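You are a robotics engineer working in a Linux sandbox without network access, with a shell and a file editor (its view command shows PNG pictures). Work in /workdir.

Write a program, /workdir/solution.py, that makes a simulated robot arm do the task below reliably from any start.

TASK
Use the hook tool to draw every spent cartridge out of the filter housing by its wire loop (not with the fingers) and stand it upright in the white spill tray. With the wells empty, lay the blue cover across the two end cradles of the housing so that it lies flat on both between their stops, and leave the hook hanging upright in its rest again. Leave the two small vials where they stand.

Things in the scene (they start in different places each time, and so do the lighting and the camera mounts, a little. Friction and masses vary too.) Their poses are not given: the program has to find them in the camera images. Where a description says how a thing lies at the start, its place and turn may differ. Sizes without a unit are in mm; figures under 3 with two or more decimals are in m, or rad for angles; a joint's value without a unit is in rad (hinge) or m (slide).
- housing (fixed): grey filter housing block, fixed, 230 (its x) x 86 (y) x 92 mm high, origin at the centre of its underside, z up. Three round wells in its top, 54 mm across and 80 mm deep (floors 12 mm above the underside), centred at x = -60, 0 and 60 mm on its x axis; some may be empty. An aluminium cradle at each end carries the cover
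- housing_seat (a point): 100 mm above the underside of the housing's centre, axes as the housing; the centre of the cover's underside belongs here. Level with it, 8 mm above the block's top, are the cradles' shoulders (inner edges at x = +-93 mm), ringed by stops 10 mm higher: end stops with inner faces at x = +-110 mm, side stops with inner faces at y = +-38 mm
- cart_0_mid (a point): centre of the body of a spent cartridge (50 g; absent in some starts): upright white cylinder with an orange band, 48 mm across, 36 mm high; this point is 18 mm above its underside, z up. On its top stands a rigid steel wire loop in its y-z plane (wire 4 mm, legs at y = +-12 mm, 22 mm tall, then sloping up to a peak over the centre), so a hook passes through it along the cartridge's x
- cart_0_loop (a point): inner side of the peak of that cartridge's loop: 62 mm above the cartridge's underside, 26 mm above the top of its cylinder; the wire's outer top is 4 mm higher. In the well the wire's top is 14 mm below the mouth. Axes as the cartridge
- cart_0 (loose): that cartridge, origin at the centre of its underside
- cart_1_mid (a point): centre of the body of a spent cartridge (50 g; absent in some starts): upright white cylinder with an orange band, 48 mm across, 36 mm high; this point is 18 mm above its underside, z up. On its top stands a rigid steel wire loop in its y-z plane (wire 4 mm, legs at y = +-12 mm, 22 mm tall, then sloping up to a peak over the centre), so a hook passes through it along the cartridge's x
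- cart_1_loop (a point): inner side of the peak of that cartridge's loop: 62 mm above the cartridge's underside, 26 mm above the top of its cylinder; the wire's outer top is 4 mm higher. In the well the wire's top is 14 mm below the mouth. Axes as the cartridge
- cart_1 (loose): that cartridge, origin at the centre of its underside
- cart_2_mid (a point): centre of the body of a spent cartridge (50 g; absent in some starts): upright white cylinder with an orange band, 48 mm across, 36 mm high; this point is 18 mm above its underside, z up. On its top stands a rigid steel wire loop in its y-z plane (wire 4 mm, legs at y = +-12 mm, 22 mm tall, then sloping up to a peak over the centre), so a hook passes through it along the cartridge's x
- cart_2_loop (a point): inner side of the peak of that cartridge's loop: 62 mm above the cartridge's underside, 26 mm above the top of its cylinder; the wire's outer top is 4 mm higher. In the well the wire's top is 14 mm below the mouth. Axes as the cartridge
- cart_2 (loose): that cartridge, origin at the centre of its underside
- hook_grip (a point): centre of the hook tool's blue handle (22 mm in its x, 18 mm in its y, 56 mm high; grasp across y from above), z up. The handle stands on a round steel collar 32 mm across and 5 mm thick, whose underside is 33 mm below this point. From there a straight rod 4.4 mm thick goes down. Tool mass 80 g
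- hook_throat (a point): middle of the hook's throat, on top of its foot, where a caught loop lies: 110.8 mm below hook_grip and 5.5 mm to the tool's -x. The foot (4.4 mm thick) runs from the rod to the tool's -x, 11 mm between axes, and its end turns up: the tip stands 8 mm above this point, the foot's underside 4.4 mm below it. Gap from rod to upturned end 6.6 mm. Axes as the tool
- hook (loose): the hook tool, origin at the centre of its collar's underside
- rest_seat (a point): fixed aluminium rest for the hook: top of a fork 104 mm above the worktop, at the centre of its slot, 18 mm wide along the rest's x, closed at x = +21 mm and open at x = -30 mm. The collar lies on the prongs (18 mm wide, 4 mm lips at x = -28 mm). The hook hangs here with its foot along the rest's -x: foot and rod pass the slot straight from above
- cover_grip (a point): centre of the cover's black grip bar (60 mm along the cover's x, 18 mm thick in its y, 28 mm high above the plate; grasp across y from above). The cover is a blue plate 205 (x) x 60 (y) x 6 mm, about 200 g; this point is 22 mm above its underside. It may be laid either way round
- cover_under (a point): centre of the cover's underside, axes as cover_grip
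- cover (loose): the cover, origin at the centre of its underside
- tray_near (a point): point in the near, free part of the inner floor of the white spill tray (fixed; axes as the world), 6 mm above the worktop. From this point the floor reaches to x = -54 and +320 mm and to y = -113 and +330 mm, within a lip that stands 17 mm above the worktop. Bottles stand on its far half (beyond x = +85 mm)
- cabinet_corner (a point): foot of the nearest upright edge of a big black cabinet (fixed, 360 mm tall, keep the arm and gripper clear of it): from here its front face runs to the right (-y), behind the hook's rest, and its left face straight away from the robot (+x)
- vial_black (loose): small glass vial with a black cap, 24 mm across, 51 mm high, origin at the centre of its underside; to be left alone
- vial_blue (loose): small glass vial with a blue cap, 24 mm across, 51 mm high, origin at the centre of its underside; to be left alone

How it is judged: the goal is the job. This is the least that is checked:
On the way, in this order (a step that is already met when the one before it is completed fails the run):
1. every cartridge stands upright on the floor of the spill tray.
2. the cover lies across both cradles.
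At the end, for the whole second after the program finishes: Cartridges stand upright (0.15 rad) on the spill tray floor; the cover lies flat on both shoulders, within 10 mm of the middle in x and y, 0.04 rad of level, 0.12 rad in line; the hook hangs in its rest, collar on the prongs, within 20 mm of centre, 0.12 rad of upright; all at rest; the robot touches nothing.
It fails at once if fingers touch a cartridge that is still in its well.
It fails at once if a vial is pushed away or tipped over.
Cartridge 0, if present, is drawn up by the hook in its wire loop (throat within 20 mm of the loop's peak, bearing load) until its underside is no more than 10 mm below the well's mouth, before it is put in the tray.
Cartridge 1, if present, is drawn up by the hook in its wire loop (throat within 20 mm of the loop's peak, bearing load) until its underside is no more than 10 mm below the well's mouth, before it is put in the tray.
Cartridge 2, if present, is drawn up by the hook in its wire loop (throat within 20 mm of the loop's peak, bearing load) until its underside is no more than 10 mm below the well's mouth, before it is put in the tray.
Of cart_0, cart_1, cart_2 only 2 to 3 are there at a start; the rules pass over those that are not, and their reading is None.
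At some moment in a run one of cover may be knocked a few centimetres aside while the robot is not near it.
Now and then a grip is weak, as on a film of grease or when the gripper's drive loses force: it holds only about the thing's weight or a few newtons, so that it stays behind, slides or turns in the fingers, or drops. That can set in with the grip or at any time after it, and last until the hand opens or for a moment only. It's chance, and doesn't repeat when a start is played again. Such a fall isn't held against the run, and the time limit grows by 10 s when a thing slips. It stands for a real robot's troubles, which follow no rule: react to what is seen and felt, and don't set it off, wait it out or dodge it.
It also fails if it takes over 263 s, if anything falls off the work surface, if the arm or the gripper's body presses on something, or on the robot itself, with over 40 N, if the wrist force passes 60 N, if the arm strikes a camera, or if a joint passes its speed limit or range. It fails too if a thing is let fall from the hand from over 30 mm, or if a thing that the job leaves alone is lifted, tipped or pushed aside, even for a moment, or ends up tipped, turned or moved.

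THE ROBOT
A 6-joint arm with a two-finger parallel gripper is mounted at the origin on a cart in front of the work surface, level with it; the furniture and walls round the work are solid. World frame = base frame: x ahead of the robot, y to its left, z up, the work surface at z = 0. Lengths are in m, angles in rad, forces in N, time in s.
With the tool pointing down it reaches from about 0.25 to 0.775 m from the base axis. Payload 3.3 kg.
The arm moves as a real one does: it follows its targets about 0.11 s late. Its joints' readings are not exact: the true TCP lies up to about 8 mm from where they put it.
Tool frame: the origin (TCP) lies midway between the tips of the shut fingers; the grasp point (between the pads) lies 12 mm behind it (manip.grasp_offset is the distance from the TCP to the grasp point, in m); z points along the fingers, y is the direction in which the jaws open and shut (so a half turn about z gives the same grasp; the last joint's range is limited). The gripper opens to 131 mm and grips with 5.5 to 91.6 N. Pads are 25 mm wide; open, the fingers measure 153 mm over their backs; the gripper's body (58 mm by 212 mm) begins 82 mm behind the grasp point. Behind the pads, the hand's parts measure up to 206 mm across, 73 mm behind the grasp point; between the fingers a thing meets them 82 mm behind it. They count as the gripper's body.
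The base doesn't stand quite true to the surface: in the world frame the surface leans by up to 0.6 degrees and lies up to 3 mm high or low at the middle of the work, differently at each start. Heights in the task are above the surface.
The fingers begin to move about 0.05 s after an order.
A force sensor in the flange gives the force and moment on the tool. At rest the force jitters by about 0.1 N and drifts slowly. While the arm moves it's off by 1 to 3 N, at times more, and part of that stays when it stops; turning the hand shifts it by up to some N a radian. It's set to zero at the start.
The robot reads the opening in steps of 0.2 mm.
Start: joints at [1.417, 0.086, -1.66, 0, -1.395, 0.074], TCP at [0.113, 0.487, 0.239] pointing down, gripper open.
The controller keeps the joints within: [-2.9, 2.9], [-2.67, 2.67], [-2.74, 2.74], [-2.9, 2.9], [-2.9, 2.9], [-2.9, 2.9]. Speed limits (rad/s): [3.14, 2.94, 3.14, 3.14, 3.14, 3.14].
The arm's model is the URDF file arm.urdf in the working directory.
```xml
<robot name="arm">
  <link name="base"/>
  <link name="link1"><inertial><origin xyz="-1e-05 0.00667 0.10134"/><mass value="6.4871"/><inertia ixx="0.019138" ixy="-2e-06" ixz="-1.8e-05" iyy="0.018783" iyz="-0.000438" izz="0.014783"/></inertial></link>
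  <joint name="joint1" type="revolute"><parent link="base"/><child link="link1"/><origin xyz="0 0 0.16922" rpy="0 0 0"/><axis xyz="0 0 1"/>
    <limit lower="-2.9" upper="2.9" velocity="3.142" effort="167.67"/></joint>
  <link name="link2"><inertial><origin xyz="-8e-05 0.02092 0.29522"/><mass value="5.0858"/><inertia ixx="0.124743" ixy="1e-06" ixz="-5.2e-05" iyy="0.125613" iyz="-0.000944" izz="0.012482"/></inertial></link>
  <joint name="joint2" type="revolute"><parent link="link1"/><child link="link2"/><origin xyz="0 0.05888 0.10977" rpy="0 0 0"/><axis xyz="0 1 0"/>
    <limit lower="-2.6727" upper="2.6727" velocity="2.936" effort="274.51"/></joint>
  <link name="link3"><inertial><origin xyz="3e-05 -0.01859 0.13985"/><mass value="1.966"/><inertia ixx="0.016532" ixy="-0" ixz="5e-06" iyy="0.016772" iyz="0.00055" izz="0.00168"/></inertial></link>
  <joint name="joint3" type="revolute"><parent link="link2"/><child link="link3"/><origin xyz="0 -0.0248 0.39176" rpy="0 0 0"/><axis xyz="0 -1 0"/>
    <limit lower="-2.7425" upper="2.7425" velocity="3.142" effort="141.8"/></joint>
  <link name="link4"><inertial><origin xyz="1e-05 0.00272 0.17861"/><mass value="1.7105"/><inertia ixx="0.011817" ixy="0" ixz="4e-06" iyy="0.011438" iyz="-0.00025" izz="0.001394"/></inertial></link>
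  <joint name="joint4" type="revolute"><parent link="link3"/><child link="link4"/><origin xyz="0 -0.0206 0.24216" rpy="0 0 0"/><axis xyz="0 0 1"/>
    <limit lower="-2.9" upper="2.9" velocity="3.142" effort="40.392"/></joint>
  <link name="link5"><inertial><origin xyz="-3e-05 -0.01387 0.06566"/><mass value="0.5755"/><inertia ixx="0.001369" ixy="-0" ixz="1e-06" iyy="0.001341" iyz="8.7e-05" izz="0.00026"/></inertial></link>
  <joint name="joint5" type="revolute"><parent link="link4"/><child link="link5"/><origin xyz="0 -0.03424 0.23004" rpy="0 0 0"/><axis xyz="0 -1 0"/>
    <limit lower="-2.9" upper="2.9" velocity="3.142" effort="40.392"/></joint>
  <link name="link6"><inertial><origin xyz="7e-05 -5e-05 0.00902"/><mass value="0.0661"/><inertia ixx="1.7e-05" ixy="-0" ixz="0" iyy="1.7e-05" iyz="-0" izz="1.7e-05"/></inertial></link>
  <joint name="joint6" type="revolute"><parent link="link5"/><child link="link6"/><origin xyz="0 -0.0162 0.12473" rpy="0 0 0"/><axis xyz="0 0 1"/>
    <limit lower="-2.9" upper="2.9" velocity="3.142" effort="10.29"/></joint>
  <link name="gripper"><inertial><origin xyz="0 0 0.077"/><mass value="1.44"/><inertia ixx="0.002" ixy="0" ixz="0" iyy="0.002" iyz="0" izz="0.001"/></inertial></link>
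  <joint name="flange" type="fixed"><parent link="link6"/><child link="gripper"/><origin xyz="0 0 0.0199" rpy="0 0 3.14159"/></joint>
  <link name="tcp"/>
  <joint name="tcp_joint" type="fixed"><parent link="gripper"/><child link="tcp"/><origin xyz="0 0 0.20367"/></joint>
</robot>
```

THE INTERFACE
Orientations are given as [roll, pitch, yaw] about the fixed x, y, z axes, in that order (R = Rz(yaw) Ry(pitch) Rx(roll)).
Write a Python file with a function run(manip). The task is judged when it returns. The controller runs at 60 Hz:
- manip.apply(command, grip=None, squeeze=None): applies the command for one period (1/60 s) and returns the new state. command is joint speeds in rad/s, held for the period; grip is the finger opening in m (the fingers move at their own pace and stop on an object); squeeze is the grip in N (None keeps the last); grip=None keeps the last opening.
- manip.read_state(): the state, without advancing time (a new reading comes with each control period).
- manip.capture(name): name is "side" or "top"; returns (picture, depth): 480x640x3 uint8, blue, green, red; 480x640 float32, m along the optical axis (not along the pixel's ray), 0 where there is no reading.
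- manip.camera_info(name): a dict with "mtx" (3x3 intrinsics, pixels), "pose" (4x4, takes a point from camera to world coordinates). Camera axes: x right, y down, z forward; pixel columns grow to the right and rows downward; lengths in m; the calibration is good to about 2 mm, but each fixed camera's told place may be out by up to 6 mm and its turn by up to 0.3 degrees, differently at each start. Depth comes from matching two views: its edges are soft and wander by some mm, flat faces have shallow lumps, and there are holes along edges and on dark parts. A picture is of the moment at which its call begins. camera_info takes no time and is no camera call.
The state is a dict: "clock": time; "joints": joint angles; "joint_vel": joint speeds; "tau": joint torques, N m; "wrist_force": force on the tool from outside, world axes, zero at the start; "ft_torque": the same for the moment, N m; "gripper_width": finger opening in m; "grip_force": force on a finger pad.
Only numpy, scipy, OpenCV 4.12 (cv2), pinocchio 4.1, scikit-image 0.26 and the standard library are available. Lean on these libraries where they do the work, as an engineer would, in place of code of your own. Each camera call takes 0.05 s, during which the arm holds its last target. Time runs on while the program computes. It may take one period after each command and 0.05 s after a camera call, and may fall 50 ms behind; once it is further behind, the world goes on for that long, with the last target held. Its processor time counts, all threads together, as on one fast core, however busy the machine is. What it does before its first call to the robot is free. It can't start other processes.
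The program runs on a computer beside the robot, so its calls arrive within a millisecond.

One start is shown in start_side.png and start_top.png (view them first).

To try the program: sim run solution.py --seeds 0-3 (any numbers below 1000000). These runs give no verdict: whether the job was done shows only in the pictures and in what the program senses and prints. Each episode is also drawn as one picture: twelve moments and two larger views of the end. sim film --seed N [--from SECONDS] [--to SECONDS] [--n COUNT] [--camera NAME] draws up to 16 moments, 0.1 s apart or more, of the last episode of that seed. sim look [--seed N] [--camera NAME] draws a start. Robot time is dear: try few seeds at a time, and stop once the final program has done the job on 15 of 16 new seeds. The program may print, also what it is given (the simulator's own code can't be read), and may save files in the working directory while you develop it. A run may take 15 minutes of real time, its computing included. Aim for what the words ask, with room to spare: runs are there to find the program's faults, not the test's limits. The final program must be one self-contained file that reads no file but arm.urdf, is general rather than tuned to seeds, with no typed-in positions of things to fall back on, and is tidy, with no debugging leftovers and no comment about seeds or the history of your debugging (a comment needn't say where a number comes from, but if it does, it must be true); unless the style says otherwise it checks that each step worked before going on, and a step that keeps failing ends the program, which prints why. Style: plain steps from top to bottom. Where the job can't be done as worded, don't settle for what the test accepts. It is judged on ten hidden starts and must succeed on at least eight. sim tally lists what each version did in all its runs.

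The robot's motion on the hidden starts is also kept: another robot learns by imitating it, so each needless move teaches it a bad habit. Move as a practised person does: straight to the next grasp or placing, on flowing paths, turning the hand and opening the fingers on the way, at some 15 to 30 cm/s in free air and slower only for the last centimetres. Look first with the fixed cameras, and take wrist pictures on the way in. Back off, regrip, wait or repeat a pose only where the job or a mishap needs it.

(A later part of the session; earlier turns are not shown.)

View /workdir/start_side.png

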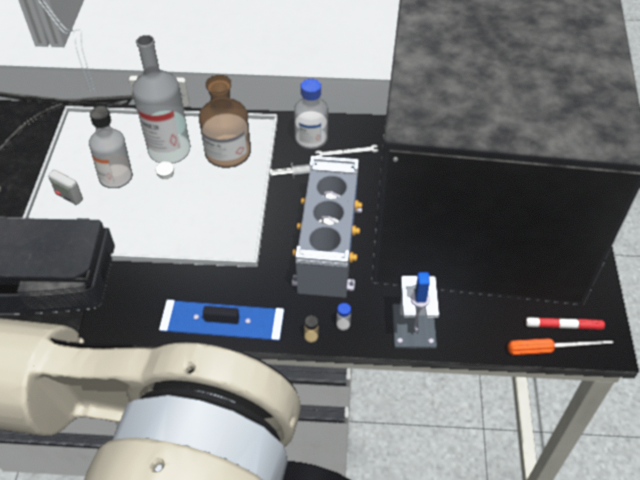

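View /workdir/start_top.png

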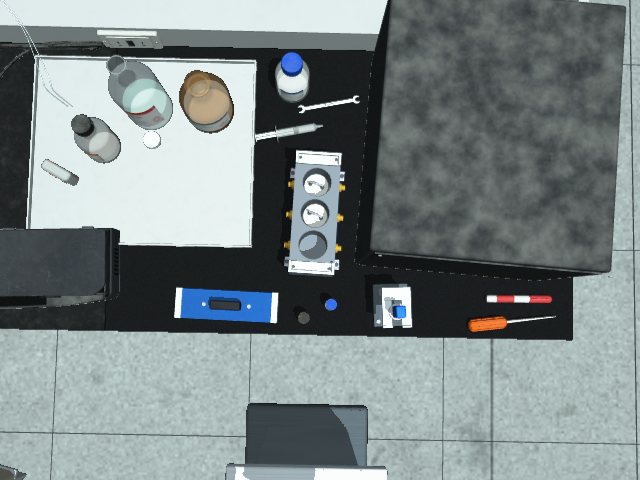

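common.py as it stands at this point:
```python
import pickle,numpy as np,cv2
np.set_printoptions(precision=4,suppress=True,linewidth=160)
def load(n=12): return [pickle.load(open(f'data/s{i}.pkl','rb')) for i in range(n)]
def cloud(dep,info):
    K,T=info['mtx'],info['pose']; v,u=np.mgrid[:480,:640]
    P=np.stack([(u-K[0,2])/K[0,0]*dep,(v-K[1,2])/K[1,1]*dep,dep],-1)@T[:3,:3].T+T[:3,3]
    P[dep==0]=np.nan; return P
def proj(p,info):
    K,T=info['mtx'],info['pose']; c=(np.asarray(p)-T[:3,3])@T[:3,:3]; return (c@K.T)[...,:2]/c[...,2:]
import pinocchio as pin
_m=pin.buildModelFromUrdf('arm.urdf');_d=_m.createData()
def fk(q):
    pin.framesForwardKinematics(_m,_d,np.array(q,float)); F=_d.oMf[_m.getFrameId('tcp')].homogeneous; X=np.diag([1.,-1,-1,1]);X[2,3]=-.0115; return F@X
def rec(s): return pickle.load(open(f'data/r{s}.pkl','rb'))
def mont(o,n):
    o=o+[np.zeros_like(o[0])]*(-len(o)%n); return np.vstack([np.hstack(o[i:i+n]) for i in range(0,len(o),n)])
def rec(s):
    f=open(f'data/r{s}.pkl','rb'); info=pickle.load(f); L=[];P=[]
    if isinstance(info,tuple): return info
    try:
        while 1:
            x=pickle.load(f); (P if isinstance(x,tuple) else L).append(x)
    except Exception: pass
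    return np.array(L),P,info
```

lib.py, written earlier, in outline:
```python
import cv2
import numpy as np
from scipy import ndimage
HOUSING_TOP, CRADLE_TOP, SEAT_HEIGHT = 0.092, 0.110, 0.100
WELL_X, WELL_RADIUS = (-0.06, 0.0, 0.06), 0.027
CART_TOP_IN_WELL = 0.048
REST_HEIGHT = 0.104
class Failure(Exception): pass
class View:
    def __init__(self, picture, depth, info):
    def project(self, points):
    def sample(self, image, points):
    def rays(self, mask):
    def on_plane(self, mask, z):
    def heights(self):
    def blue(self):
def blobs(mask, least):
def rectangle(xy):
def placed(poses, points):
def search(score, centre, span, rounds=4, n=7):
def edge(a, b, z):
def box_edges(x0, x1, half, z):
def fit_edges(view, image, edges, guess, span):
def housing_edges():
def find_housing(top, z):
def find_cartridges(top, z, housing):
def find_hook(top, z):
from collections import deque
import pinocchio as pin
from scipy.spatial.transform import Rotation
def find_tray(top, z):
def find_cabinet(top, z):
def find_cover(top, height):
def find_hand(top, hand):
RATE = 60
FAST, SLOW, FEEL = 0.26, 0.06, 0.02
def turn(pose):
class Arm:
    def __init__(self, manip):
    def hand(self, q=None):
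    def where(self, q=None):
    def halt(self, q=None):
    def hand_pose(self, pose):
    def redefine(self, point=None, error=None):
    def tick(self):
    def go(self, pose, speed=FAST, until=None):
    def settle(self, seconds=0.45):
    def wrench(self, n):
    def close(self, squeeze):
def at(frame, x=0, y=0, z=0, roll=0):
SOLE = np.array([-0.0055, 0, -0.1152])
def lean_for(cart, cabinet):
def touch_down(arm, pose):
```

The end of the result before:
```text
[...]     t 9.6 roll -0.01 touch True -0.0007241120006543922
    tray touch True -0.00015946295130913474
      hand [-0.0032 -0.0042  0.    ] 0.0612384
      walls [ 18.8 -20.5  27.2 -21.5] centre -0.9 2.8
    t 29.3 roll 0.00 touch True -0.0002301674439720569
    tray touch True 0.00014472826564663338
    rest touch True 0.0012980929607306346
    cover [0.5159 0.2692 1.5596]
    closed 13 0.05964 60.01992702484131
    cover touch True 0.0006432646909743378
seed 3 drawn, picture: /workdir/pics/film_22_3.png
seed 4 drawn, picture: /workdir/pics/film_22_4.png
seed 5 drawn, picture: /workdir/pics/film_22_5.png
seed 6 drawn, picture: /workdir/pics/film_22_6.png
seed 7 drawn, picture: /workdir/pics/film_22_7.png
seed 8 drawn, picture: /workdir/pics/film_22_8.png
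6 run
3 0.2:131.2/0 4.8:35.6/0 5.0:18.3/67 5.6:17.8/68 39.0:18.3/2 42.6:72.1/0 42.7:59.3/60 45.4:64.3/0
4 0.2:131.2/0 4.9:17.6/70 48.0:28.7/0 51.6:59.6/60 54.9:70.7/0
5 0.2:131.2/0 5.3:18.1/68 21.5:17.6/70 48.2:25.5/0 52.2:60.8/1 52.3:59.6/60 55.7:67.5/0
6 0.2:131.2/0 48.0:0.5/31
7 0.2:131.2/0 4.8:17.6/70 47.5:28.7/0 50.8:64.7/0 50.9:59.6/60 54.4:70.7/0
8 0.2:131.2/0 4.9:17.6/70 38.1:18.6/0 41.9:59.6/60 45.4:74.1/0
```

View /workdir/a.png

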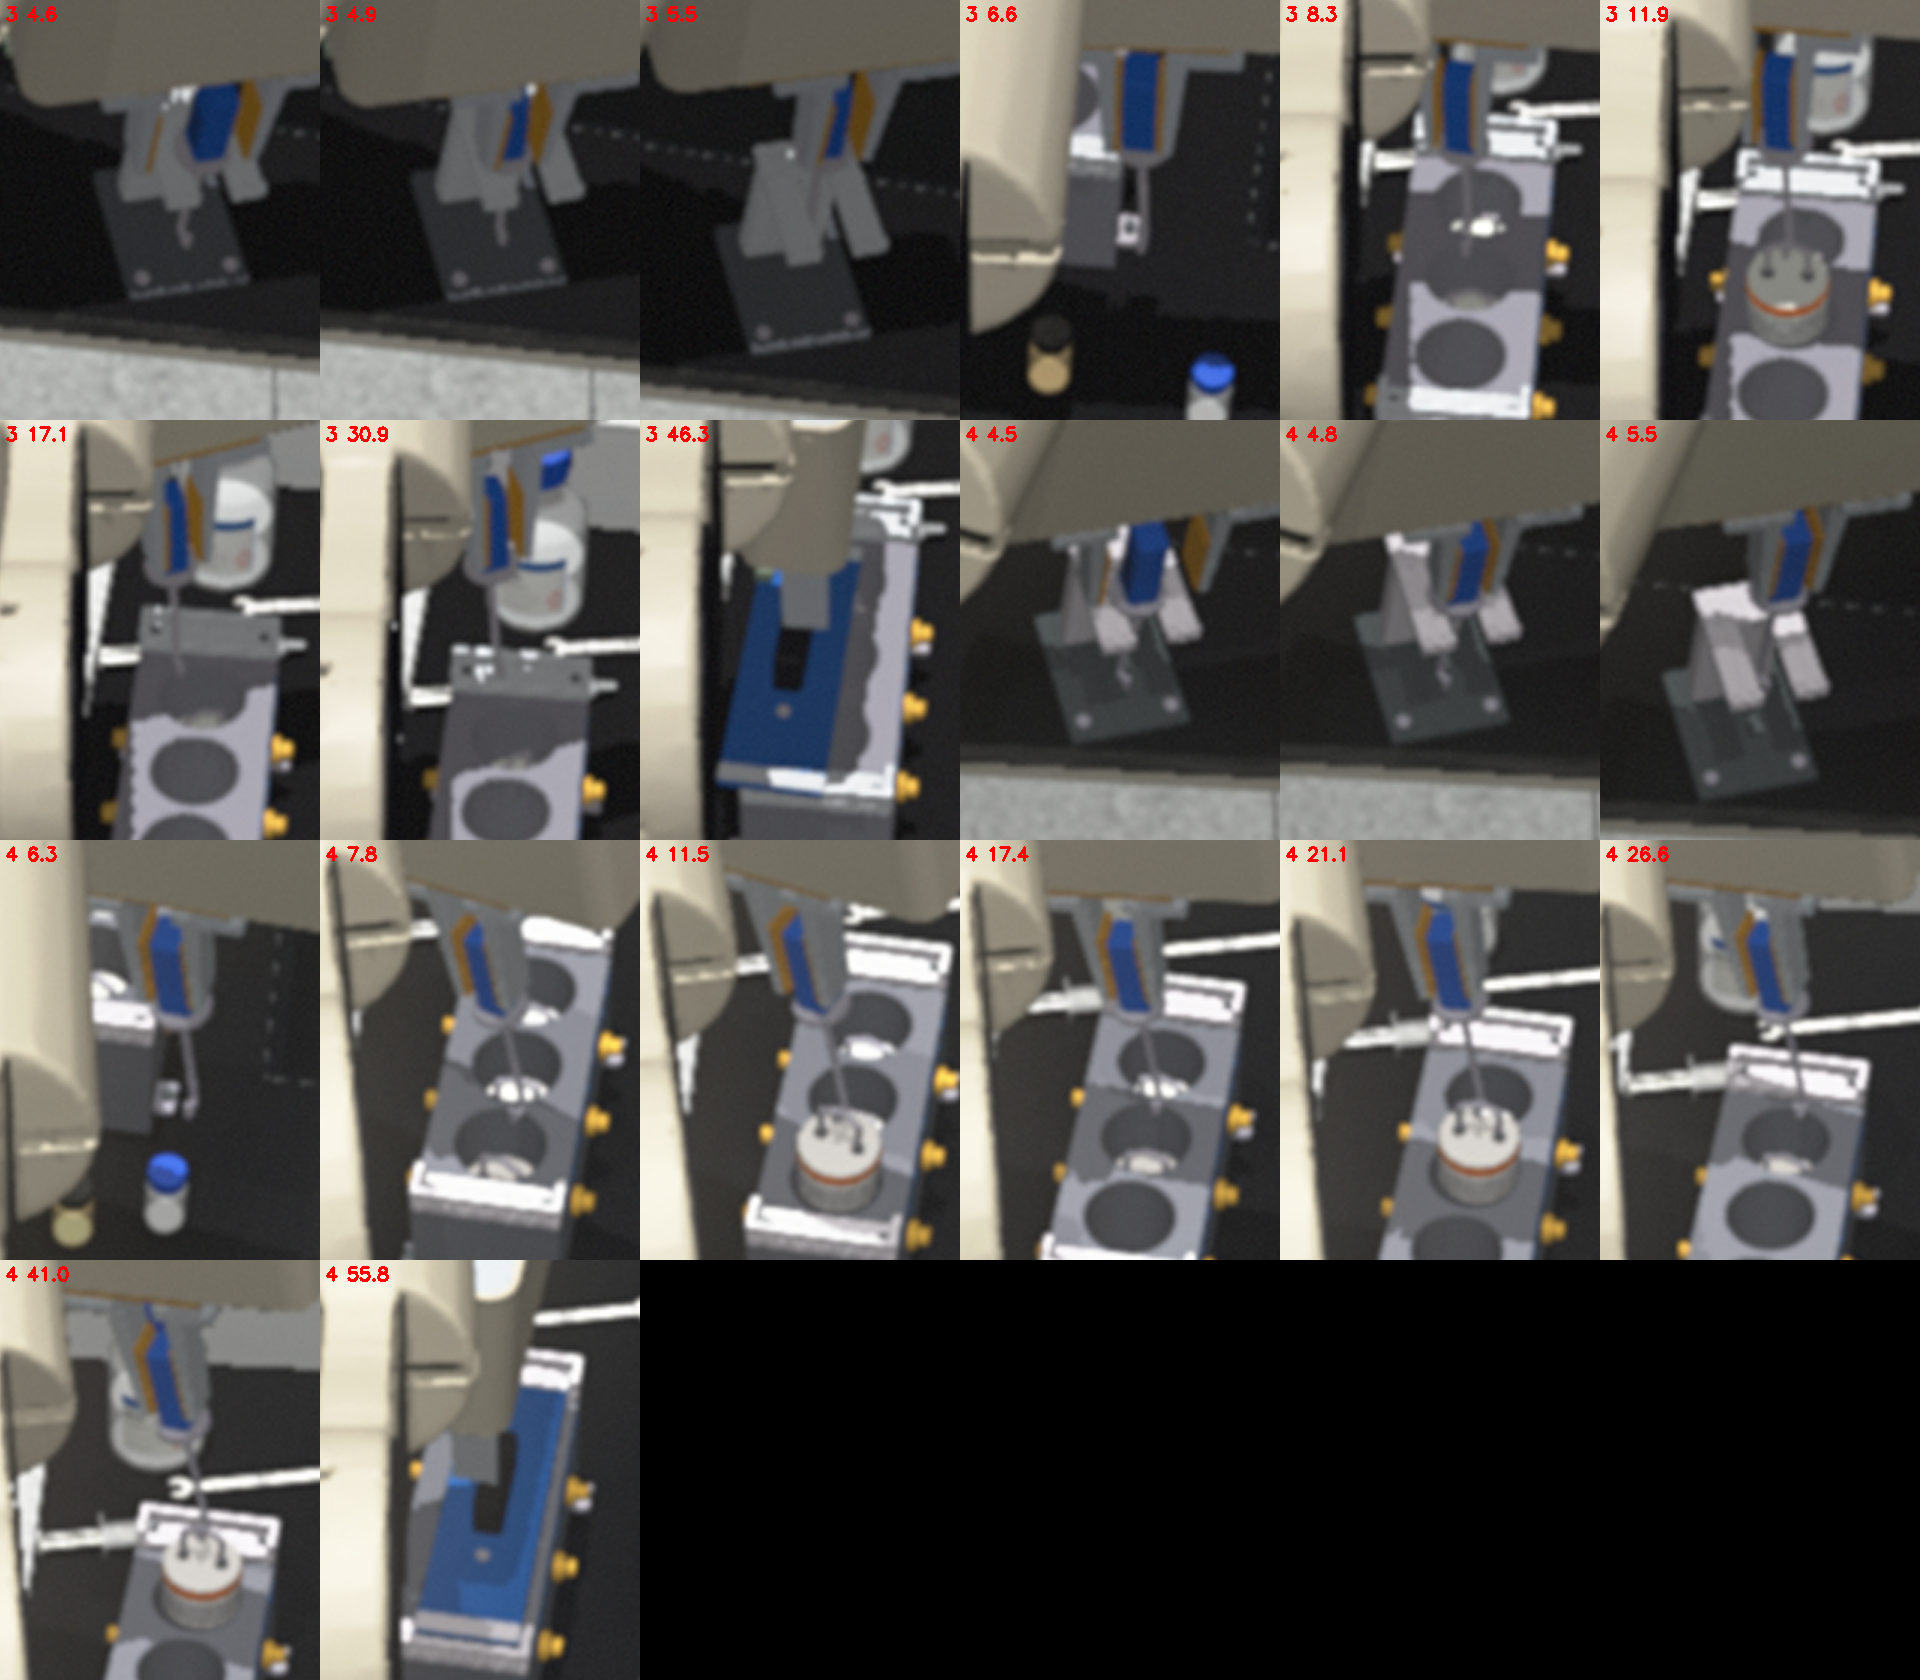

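```bash
cd /workdir; cat > hv.py <<'E'
from common import *
o=[]
for s in range(1,9):
  log,pics,info=rec(s); T=[p for p in pics if p[0]=='top']
  for n,st,im,dep in (T[1],T[3]):
    F=fk(st['joints']); cu,cv=proj(F[:3,3]+F[:3,:3]@[0,-.08,.192],info[n]); k=3.5
    b,g,r=cv2.split(im.astype(np.float32)); be=cv2.cvtColor(np.clip(128+700*(r-b)/(r+b+40),0,255).astype(np.uint8),8)
    for x in (im,be):
        b=cv2.warpAffine(x,np.array([[k,0,120-cu*k],[0,k,130-cv*k]]),(240,260),flags=0)
        cv2.putText(b,'%s %.1f'%(s,st['clock']),(5,20),0,.6,(0,0,255),2);o.append(b)
cv2.imwrite('a.png',mont(o,8))
E
python3 hv.py
```

View /workdir/a.png

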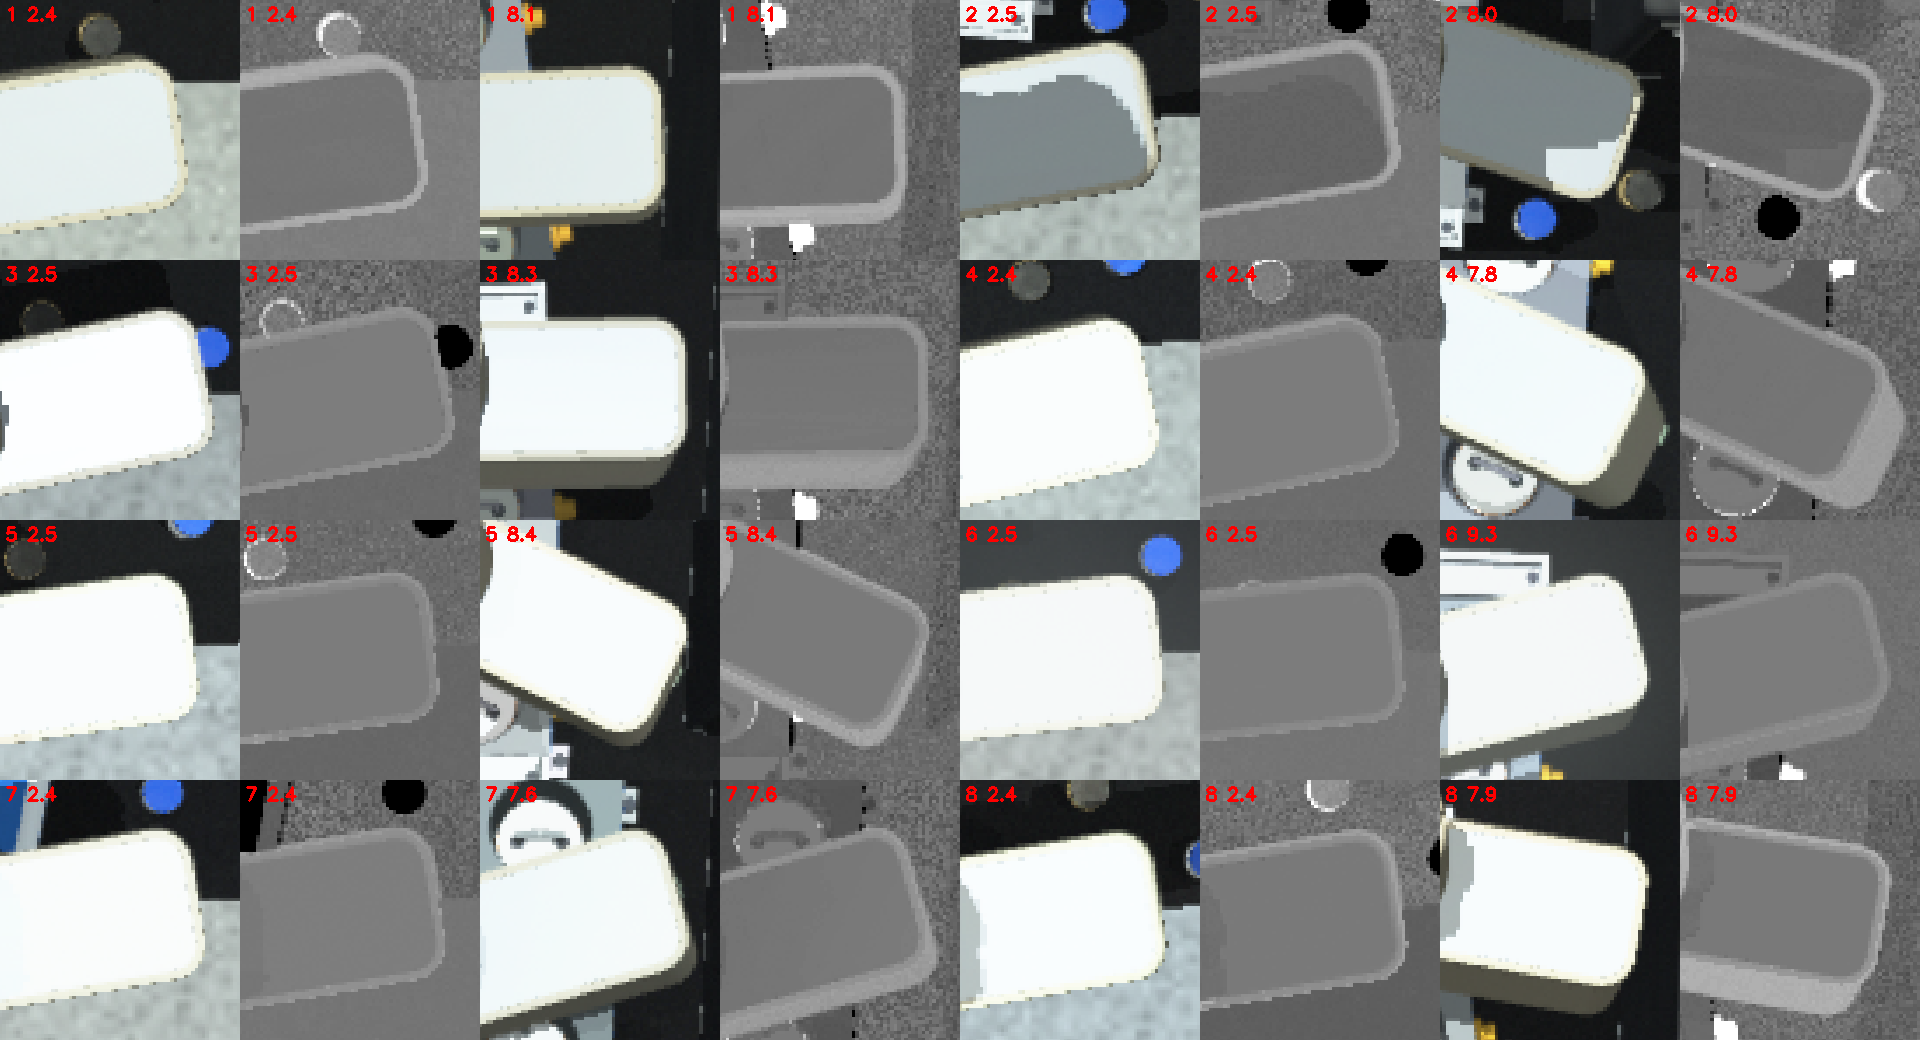

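```bash
cd /workdir; cat > t2.py <<'E'
from common import *
from lib import *
def outline(inset):
    w,e=0.029-inset,-0.106+inset
    return np.array([(x,y,0.1922) for x in(-w,w) for y in np.arange(-0.092,-0.06,0.002)]+[(x,e,.1922) for x in np.arange(-0.016,0.017,0.0015)])
def fh(top,hand,w=(1,1)):
    b,g,r=cv2.split(top.bgr); beige=(r-b)/(r+b+40); 
    def c(img,a,b,d):
        A,B=[top.sample(img,outline(i)@hand[:3,:3].T+hand[:3,3]+d[:,None]) for i in(a,b)]; return A-B
    soft=lambda x:x/(1+np.abs(x))
    return search(lambda d:(w[0]*soft(c(top.grey,.001,-.001,d)/80)+w[1]*soft(c(beige,.0015,.0045,d)/.04)).mean(1),np.zeros(3),(.022,.022,0),2,31)
for s in range(1,9):
  log,pics,info=rec(s); T=[p for p in pics if p[0]=='top']; print(s)
  for n,st,im,dep in T[1:-1]:
    top=View(im,dep,info[n]);F=fk(st['joints']); v=(fk(st['joints']+.01*st['joint_vel'])-F)[:3,3]*100
    print('  %5.1f'%st['clock'],F[:3,3].round(2),v.round(2),*['%s %.2f'%((d*1e3).round(1)[:2],sc) for d,sc in [fh(top,F,w) for w in((1,1),(1,0),(0,1))]])
E
python3 t2.py; python3 - <<'E'
from common import *
L=rec(7)[0]
for r in L[(L[:,0]>8.3)&(L[:,0]<12)][::3]: print('%.2f'%r[0],(fk(r[1:7])@[-.0055,0,-.1152,1])[:3].round(4),r[7:10].round(1),r[10:13].round(2),r[13:].round(4))
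E
```

```text
1
    2.4 [0.4  0.07 0.25] [ 0.05 -0.25  0.  ] [-3.5  2.9] 1.02 [-3.4  3.1] 0.38 [-3.7  2.7] 0.64
    4.6 [ 0.45 -0.21  0.14] [ 0. -0. -0.] [-5.7  3.3] 1.09 [-5.5  3.3] 0.46 [-6.1  3.3] 0.64
    8.1 [0.59 0.03 0.22] [ 0. -0. -0.] [-4.2  1.2] 1.25 [-4.2  1.1] 0.61 [-4.2  1.5] 0.65
   12.8 [0.65 0.15 0.27] [-0.    0.   -0.25] [-3.4  0.7] 1.15 [-3.4  0.7] 0.50 [-3.5  0.6] 0.65
   16.4 [0.71 0.04 0.21] [ 0. -0.  0.] [-4.6  0. ] 1.25 [-4.6 -0.1] 0.62 [-4.8  0.4] 0.63
   20.8 [0.65 0.08 0.27] [-0.01  0.01 -0.25] [-3.7  0.5] 1.20 [-3.4  0.2] 0.58 [-4.2  0.9] 0.63
   27.6 [ 0.45 -0.21  0.14] [-0.  0. -0.] [-5.7  3.4] 1.08 [-5.5  3.3] 0.45 [-6.   3.4] 0.64
2
    2.5 [0.41 0.05 0.25] [ 0.04 -0.26 -0.01] [ 4.2 -1.7] 0.98 [ 4.5 -1.7] 0.37 [ 3.5 -1.8] 0.64
    4.7 [ 0.45 -0.22  0.14] [ 0. -0. -0.] [ 1.7 -4.4] 0.90 [ 1.9 -4.9] 0.26 [ 1.6 -3.7] 0.66
    8.0 [0.53 0.03 0.22] [ 0. -0. -0.] [ 3.8 -3.2] 1.21 [ 3.8 -3.4] 0.55 [ 4.  -2.8] 0.67
   13.2 [0.66 0.31 0.27] [-0.    0.   -0.28] [ 6.6 -3.9] 0.89 [ 6.9 -3.9] 0.24 [ 6.6 -2.5] 0.66
   17.4 [0.6  0.03 0.22] [0. 0. 0.] [ 4.2 -3.8] 1.16 [ 4.2 -3.9] 0.56 [ 4.2 -3.5] 0.61
   22.4 [0.66 0.25 0.27] [-0.01  0.   -0.26] [ 5.9 -4.2] 0.84 [ 4.9 -4.3] 0.21 [ 6.2 -2.9] 0.67
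   26.3 [0.65 0.03 0.22] [ 0. -0. -0.] [ 4.3 -4.9] 1.17 [ 4.3 -5. ] 0.52 [ 4.3 -4.8] 0.65
   31.0 [0.66 0.19 0.27] [-0.01  0.   -0.26] [ 5.3 -4.4] 0.86 [ 9.4 -4.9] 0.26 [ 5.7 -4. ] 0.67
   37.3 [ 0.45 -0.22  0.14] [ 0. -0. -0.] [ 2.2 -4.4] 0.94 [ 2.3 -4.9] 0.29 [ 1.7 -3.6] 0.67
3
    2.5 [0.41 0.06 0.25] [ 0.04 -0.26 -0.  ] [ 0.4 -7.8] 0.91 [ 0.4 -7.7] 0.53 [ 0.4 -7.8] 0.38
    4.6 [ 0.44 -0.2   0.14] [ 0. -0.  0.] [ -1.7 -10.1] 1.12 [ -1.8 -10.3] 0.59 [-1.5 -9.9] 0.54
    8.3 [0.65 0.05 0.22] [ 0. -0. -0.] [ 0.6 -9.4] 1.11 [ 0.6 -9.4] 0.60 [ 0.6 -9.4] 0.50
   13.2 [0.64 0.26 0.27] [-0.01  0.   -0.26] [ 1.2 -8.2] 1.06 [ 1. -8.] 0.54 [ 2.1 -8.7] 0.57
   17.1 [0.71 0.06 0.22] [0. 0. 0.] [  1.  -10.4] 1.15 [  1.1 -10.5] 0.57 [  0.8 -10.1] 0.59
   32.0 [0.64 0.19 0.27] [-0.01  0.   -0.25] [ 0.6 -8.2] 0.90 [ 0.1 -8.7] 0.46 [ 1.3 -8.1] 0.49
   39.2 [ 0.44 -0.2   0.14] [-0. -0. -0.] [ -1.7 -10.3] 1.08 [ -1.7 -10.4] 0.58 [-1.6 -9.9] 0.51
4
    2.4 [0.4  0.08 0.25] [ 0.06 -0.25  0.  ] [-3.9 -0.6] 0.77 [-4.  -0.6] 0.46 [-3.1 -0.7] 0.31
    4.5 [ 0.45 -0.17  0.14] [ 0. -0.  0.] [-8.  -2.2] 0.97 [-8.2 -1.3] 0.55 [-7.9 -2.8] 0.46
    7.8 [0.6  0.03 0.21] [ 0.  0. -0.] [-5.  -2.6] 1.06 [-5.1 -2.7] 0.58 [-5.  -2.2] 0.49
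   13.1 [0.65 0.32 0.27] [-0.01  0.   -0.28] [-3.3 -5.3] 0.94 [-3.4 -5.1] 0.50 [-2.3 -5.5] 0.46
   17.4 [0.65 0.03 0.21] [-0. -0. -0.] [-5.9 -3.6] 0.99 [-5.9 -3.8] 0.54 [-5.7 -3.3] 0.45
   22.5 [0.65 0.25 0.27] [-0.01  0.   -0.26] [-4.  -4.4] 0.95 [-4.2 -4.6] 0.54 [-3.1 -4.2] 0.44
   26.6 [0.72 0.02 0.21] [0. 0. 0.] [-6.1 -4.2] 1.13 [-6.1 -4.3] 0.61 [-6.  -3.8] 0.53
   42.2 [0.65 0.18 0.27] [-0.01  0.   -0.25] [-4.6 -4.9] 0.91 [-4.9 -4.6] 0.49 [-3.9 -5.1] 0.44
   48.1 [ 0.45 -0.17  0.14] [ 0.  0. -0.] [-8.  -2.1] 0.97 [-8.1 -1.5] 0.56 [-8.  -2.8] 0.46
5
    2.5 [0.41 0.04 0.25] [ 0.03 -0.25 -0.01] [-0.5 -2.7] 0.83 [-0.5 -2.7] 0.53 [-0.4 -2.7] 0.31
    4.8 [ 0.45 -0.26  0.14] [ 0. -0. -0.] [-4.4 -2.8] 0.93 [-4.3 -2.9] 0.55 [-4.4 -2.8] 0.38
    8.4 [0.59 0.03 0.22] [ 0. -0. -0.] [-1.1 -4.3] 1.06 [-1.  -4.2] 0.63 [-2.1 -5.5] 0.44
   13.6 [0.65 0.31 0.27] [-0.01  0.   -0.28] [ 0.9 -6.1] 0.95 [ 1.  -6.1] 0.44 [ 0.9 -5.4] 0.53
   17.6 [0.65 0.03 0.22] [ 0. -0. -0.] [-1.5 -5.1] 1.12 [-1.6 -5.2] 0.65 [-1.2 -4.9] 0.47
   22.6 [0.65 0.25 0.27] [-0.01  0.   -0.26] [ 0.4 -5.9] 0.96 [ 0.4 -5.9] 0.44 [ 0.2 -6.7] 0.53
   26.4 [0.71 0.03 0.22] [0. 0. 0.] [-2.3 -6.9] 1.06 [-2.5 -7. ] 0.57 [-2.2 -6.5] 0.49
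   41.9 [0.65 0.18 0.27] [-0.01  0.   -0.25] [-0.1 -5.7] 0.99 [-0.2 -5.7] 0.49 [ 0.  -5.2] 0.51
   48.4 [ 0.45 -0.26  0.14] [-0. -0. -0.] [-4.2 -2.8] 0.94 [-4.2 -2.8] 0.55 [-4.4 -2.6] 0.39
6
    2.5 [0.42 0.06 0.25] [ 0.05 -0.25 -0.01] [-0.4 -5.5] 0.85 [-0.4 -5.5] 0.53 [-0.6 -5.3] 0.32
    4.5 [ 0.44 -0.18  0.14] [ 0. -0. -0.] [-1.1 -6.7] 0.85 [-1.3 -6.7] 0.48 [-0.6 -6.6] 0.38
    9.3 [0.6  0.07 0.22] [ 0. -0. -0.] [ 0.2 -7.2] 0.84 [ 0.2 -7.2] 0.53 [ 0.1 -6.6] 0.31
   15.2 [0.63 0.26 0.26] [-0.    0.01 -0.25] [ 0.6 -5.9] 0.82 [ 0.6 -6. ] 0.48 [ 1.  -5.4] 0.34
   19.8 [0.66 0.06 0.2 ] [0. 0. 0.] [ 0.5 -7.3] 0.95 [ 0.5 -7.5] 0.61 [ 0.4 -6.9] 0.35
7
    2.4 [0.41 0.09 0.25] [ 0.07 -0.25 -0.01] [ 0.4 -4.2] 0.90 [ 0.4 -4.2] 0.52 [ 0.1 -4. ] 0.38
    4.4 [ 0.46 -0.14  0.14] [ 0.  0. -0.] [-0.2 -4.4] 0.99 [-0.1 -4.5] 0.55 [-0.5 -4.2] 0.44
    7.6 [0.6  0.03 0.22] [ 0. -0. -0.] [ 0.4 -6. ] 0.97 [ 0.4 -6. ] 0.52 [ 0.1 -5.4] 0.46
   12.8 [0.66 0.32 0.27] [-0.01  0.   -0.29] [ 1.  -5.4] 0.92 [ 0.9 -5.3] 0.43 [ 1.3 -5.4] 0.49
   17.1 [0.67 0.02 0.22] [ 0. -0. -0.] [ 0.2 -5.2] 1.08 [ 0.2 -5.3] 0.49 [ 0.2 -4.6] 0.59
   22.1 [0.66 0.25 0.27] [-0.01  0.   -0.27] [ 0.6 -5. ] 0.87 [ 0.6 -5.3] 0.46 [ 0.8 -4.8] 0.42
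   26.1 [0.73 0.02 0.22] [-0. -0. -0.] [ 0.2 -6. ] 1.20 [ 0.2 -6.1] 0.60 [ 0.2 -5.7] 0.60
   41.7 [0.65 0.19 0.27] [-0.01  0.   -0.26] [ 0.5 -5. ] 0.88 [ 0.4 -5.4] 0.48 [ 0.6 -4.9] 0.41
   47.7 [ 0.46 -0.14  0.14] [0. 0. 0.] [-0.1 -4.5] 0.98 [-0.1 -4.6] 0.56 [-0.4 -4.2] 0.43
8
    2.4 [0.41 0.09 0.25] [ 0.06 -0.25 -0.  ] [-0.4 -5. ] 0.95 [-0.4 -4.8] 0.53 [-0.2 -5.7] 0.44
    4.4 [ 0.46 -0.15  0.14] [ 0. -0.  0.] [-2.8 -6.7] 1.05 [-2.8 -6.7] 0.55 [-2.8 -6.7] 0.49
    7.9 [0.66 0.04 0.22] [ 0. -0. -0.] [-0.6 -7.9] 1.15 [-0.7 -7.9] 0.64 [-0.4 -7.9] 0.51
   12.9 [0.65 0.25 0.27] [-0.01  0.   -0.26] [ 1.2 -7.1] 1.04 [ 1.2 -7.3] 0.50 [ 1.5 -6.9] 0.55
   16.8 [0.72 0.04 0.22] [0. 0. 0.] [-0.9 -8.3] 1.17 [-0.9 -8.2] 0.64 [-0.8 -8.8] 0.54
   32.4 [0.65 0.19 0.27] [-0.01  0.   -0.25] [ 0.6 -7.3] 1.03 [ 0.6 -7.7] 0.49 [ 0.8 -7.1] 0.55
   38.3 [ 0.46 -0.15  0.14] [ 0. -0. -0.] [-2.7 -6.7] 1.04 [-2.7 -6.7] 0.55 [-2.6 -6.6] 0.49
8.32 [0.6022 0.0138 0.0812] [-0.9 -2.  -0.5] [ 0.14  0.06 -0.03] [ 0.0176 69.7831]
8.37 [0.6023 0.0136 0.0782] [ 0.3 -2.1 -1.1] [ 0.15  0.04 -0.04] [ 0.0176 69.7839]
8.42 [0.6024 0.0134 0.0753] [-0.4 -1.5 -0.3] [ 0.15  0.05 -0.01] [ 0.0176 69.7835]
8.47 [0.6025 0.0132 0.0724] [ 0.1 -1.7 -0.4] [ 0.14  0.05 -0.02] [ 0.0176 69.7835]
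8.52 [0.6026 0.013  0.0694] [-0.2 -2.   0. ] [ 0.15  0.05 -0.02] [ 0.0176 69.7836]
8.57 [0.6026 0.0128 0.0665] [-0.3 -1.9 -0. ] [ 0.15  0.05 -0.01] [ 0.0176 69.7842]
8.62 [0.6026 0.0127 0.0636] [-0.4 -1.8 -0.2] [ 0.15  0.05 -0.02] [ 0.0176 69.7839]
8.67 [0.6026 0.0125 0.061 ] [-0.2 -2.  -0.3] [ 0.14  0.05 -0.02] [ 0.0176 69.7832]
8.72 [0.6025 0.0124 0.0588] [ 0.  -2.1 -0.9] [ 0.15  0.05 -0.02] [ 0.0176 69.7837]
8.77 [0.6025 0.0123 0.0572] [-0.3 -2.8 -0.6] [ 0.15  0.05 -0.02] [ 0.0176 69.7835]
8.82 [0.6025 0.0123 0.056 ] [-0.3 -1.9 -0.6] [ 0.16  0.06 -0.01] [ 0.0176 69.7832]
8.87 [0.6027 0.0123 0.0551] [ 0.1 -1.9 -0.6] [ 0.15  0.05 -0.02] [ 0.0176 69.7838]
8.92 [0.6029 0.0123 0.0542] [-0.1 -2.2 -0.5] [ 0.15  0.05 -0.01] [ 0.0176 69.7839]
8.97 [0.603  0.0124 0.0533] [-0.1 -1.8 -0.3] [ 0.14  0.05 -0.01] [ 0.0176 69.7833]
9.02 [0.603  0.0124 0.0524] [-0.4 -1.4  0. ] [ 0.15  0.05 -0.01] [ 0.0176 69.7838]
9.07 [0.603  0.0124 0.0514] [-0.4 -1.8 -0.4] [ 0.14  0.06 -0.02] [ 0.0176 69.7837]
9.12 [0.6029 0.0124 0.0503] [-0.2 -2.1 -0.5] [ 0.15  0.06 -0.01] [ 0.0176 69.7835]
9.17 [0.6033 0.0123 0.0498] [-0.9  0.4 13.4] [ 0.25  0.3  -0.04] [ 0.0176 69.7903]
9.22 [0.6034 0.0121 0.0499] [-1.5  0.4 12.8] [ 0.4   0.37 -0.04] [ 0.0176 69.7983]
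9.27 [0.6034 0.0121 0.0499] [-1.6  0.4 12.5] [ 0.41  0.36 -0.05] [ 0.0176 69.7976]
9.32 [0.6034 0.0121 0.0499] [-1.7  0.6 12.5] [ 0.39  0.36 -0.05] [ 0.0176 69.7975]
9.37 [0.6034 0.0121 0.0499] [-1.3  0.4 12.6] [ 0.4   0.37 -0.05] [ 0.0176 69.7976]
9.42 [0.6034 0.0121 0.0499] [-1.7  0.5 12.5] [ 0.41  0.36 -0.04] [ 0.0176 69.7974]
9.47 [0.6034 0.0121 0.05  ] [-1.2 -0.5  7.6] [ 0.32  0.34 -0.06] [ 0.0176 69.79  ]
9.52 [0.6035 0.0121 0.0503] [-0.1 -2.  -0.2] [ 0.17  0.02 -0.01] [ 0.0176 69.7841]
9.57 [0.6025 0.0119 0.0507] [ 0.2 -1.5 -0.7] [ 0.16  0.02 -0.  ] [ 0.0176 69.7833]
9.62 [0.6008 0.0116 0.0514] [ 0.1 -1.5 -0.5] [ 0.15  0.04 -0.02] [ 0.0176 69.7827]
9.67 [0.5992 0.0113 0.0523] [-0.  -2.1 -0.4] [ 0.15  0.05 -0.02] [ 0.0176 69.7833]
9.72 [0.5976 0.011  0.0531] [-0.  -2.2 -0.6] [ 0.13  0.03 -0.02] [ 0.0176 69.7833]
9.77 [0.596  0.0107 0.0539] [ 0.2 -2.  -0.5] [ 0.14  0.05 -0.03] [ 0.0176 69.7834]
9.82 [0.5942 0.0103 0.0544] [ 0.  -2.3 -0.5] [ 0.14  0.03 -0.02] [ 0.0176 69.7833]
9.87 [0.5923 0.01   0.0549] [ 0.3 -1.7 -0.6] [ 0.14  0.04 -0.02] [ 0.0176 69.784 ]
9.92 [0.5905 0.0097 0.0551] [ 0.4 -2.  -0.5] [ 0.14  0.04 -0.02] [ 0.0176 69.7837]
9.97 [0.5887 0.0094 0.0553] [ 0.2 -2.2 -0.3] [ 0.14  0.05 -0.01] [ 0.0176 69.784 ]
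10.02 [0.5871 0.0091 0.0554] [-0.1 -1.6 -0.6] [ 0.14  0.06 -0.03] [ 0.0176 69.7837]
10.07 [0.5859 0.0089 0.0555] [ 0.  -2.2 -0.7] [ 0.16  0.02 -0.01] [ 0.0176 69.7828]
10.12 [0.5854 0.0088 0.0557] [-0.2 -2.  -0.9] [ 0.15  0.04 -0.01] [ 0.0176 69.7841]
10.17 [0.5854 0.0091 0.0562] [ 0.4 -2.3 -0.6] [ 0.14  0.02 -0.01] [ 0.0176 69.7838]
10.22 [0.5856 0.0093 0.0566] [-0.4 -1.7 -1.1] [ 0.14  0.05 -0.02] [ 0.0176 69.7835]
10.27 [0.5858 0.0095 0.0573] [ 0.4 -1.8 -1.6] [ 0.17  0.02 -0.02] [ 0.0176 69.7835]
10.32 [0.5856 0.0096 0.059 ] [-0.4 -2.  -2. ] [ 0.16  0.05 -0.03] [ 0.0176 69.7841]
10.37 [0.5854 0.0097 0.0619] [-0.9 -2.1 -1.2] [ 0.14  0.09 -0.02] [ 0.0176 69.7833]
10.42 [0.586  0.01   0.0655] [-0.5 -1.9 -0.5] [ 0.15  0.06 -0.03] [ 0.0176 69.7835]
10.47 [0.5868 0.0103 0.0694] [ 0.1 -2.1 -0.9] [ 0.16  0.05 -0.02] [ 0.0176 69.7834]
10.52 [0.5872 0.0105 0.0732] [-0.2 -2.  -1.3] [ 0.17  0.06 -0.01] [ 0.0176 69.7836]
10.57 [0.5874 0.0107 0.0773] [-0.1 -2.  -1.2] [ 0.16  0.05 -0.02] [ 0.0176 69.7836]
10.62 [0.5873 0.0107 0.0819] [-0.2 -2.1 -1. ] [ 0.16  0.05 -0.02] [ 0.0176 69.7844]
10.67 [0.5873 0.0108 0.0871] [-0.3 -1.7 -1.4] [ 0.17  0.05 -0.03] [ 0.0176 69.7841]
10.72 [0.5875 0.0108 0.0929] [-1.  -1.8 -1.4] [ 0.16  0.07 -0.03] [ 0.0176 69.784 ]
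10.77 [0.5878 0.0109 0.099 ] [-0.3 -2.2 -1. ] [ 0.17  0.05 -0.02] [ 0.0176 69.7841]
10.82 [0.5881 0.011  0.1052] [-0.7 -1.5 -1.2] [ 0.17  0.07 -0.  ] [ 0.0176 69.7843]
10.87 [0.5883 0.011  0.1113] [-0.2 -2.1 -1.1] [ 0.16  0.06 -0.01] [ 0.0176 69.7847]
10.92 [0.5884 0.011  0.1173] [ 0.1 -1.7 -1.5] [ 0.16  0.05 -0.02] [ 0.0176 69.7844]
10.97 [0.5884 0.0111 0.1232] [ 0.2 -1.7 -1.9] [ 0.16  0.06 -0.03] [ 0.0176 69.7843]
11.02 [0.5884 0.0111 0.129 ] [ 0.3 -1.3 -1.6] [ 0.16  0.05 -0.02] [ 0.0176 69.7841]
11.07 [0.5884 0.0111 0.1349] [-0.  -1.6 -1.5] [ 0.18  0.05 -0.01] [ 0.0176 69.7849]
11.12 [0.5884 0.0111 0.1409] [-0.2 -1.3 -2.3] [ 0.17  0.05 -0.02] [ 0.0176 69.7847]
11.17 [0.5882 0.0111 0.1474] [-0.6 -2.  -1.9] [ 0.16  0.06 -0.02] [ 0.0176 69.7846]
11.27 [0.5887 0.0112 0.1615] [-0.7 -2.3  0.7] [ 0.14  0.07 -0.03] [ 0.0176 69.7839]
11.32 [0.5894 0.0112 0.1671] [ 0.5 -2.5 -1.6] [ 0.17  0.   -0.01] [ 0.0176 69.7839]
11.37 [0.5885 0.0113 0.1729] [-0.7 -2.2 -2.8] [ 0.12  0.08 -0.02] [ 0.0176 69.7839]
11.42 [0.5879 0.0122 0.1801] [-0.9 -3.  -2.6] [ 0.08  0.1  -0.02] [ 0.0176 69.7842]
11.47 [0.5889 0.015  0.1884] [-0.6 -3.6 -1.1] [-0.    0.1  -0.03] [ 0.0176 69.7837]
11.52 [0.5909 0.0206 0.1959] [-1.3 -4.1  0.3] [-0.06  0.1  -0.04] [ 0.0176 69.7837]
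11.57 [0.5933 0.0291 0.2008] [-1.1 -4.3  0.2] [-0.04  0.11 -0.03] [ 0.0176 69.783 ]
11.62 [0.5958 0.04   0.2029] [-0.3 -3.6  0.5] [ 0.02  0.08 -0.03] [ 0.0176 69.7833]
11.67 [0.598  0.0523 0.203 ] [-0.8 -2.8 -0.7] [ 0.06  0.06 -0.02] [ 0.0176 69.7832]
11.72 [0.6002 0.0651 0.2022] [-0.9 -3.2 -0.5] [ 0.11  0.04 -0.02] [ 0.0176 69.7838]
11.77 [0.6024 0.0779 0.2014] [-0.5 -3.5 -2.2] [ 0.13  0.03 -0.01] [ 0.0176 69.784 ]
11.82 [0.6048 0.0908 0.2009] [-0.3 -2.9 -1.6] [ 0.13  0.03 -0.02] [ 0.0176 69.7849]
11.87 [0.6073 0.1036 0.2005] [-1.1 -2.4 -1.4] [ 0.13  0.04 -0.02] [ 0.0176 69.7845]
11.92 [0.6098 0.1163 0.2003] [ 0.1 -2.5 -0.6] [ 0.09  0.03 -0.01] [ 0.0176 69.785 ]
11.97 [0.6123 0.1291 0.2002] [ 0.4 -2.1 -1.1] [ 0.08  0.04 -0.03] [ 0.0176 69.7836]
```

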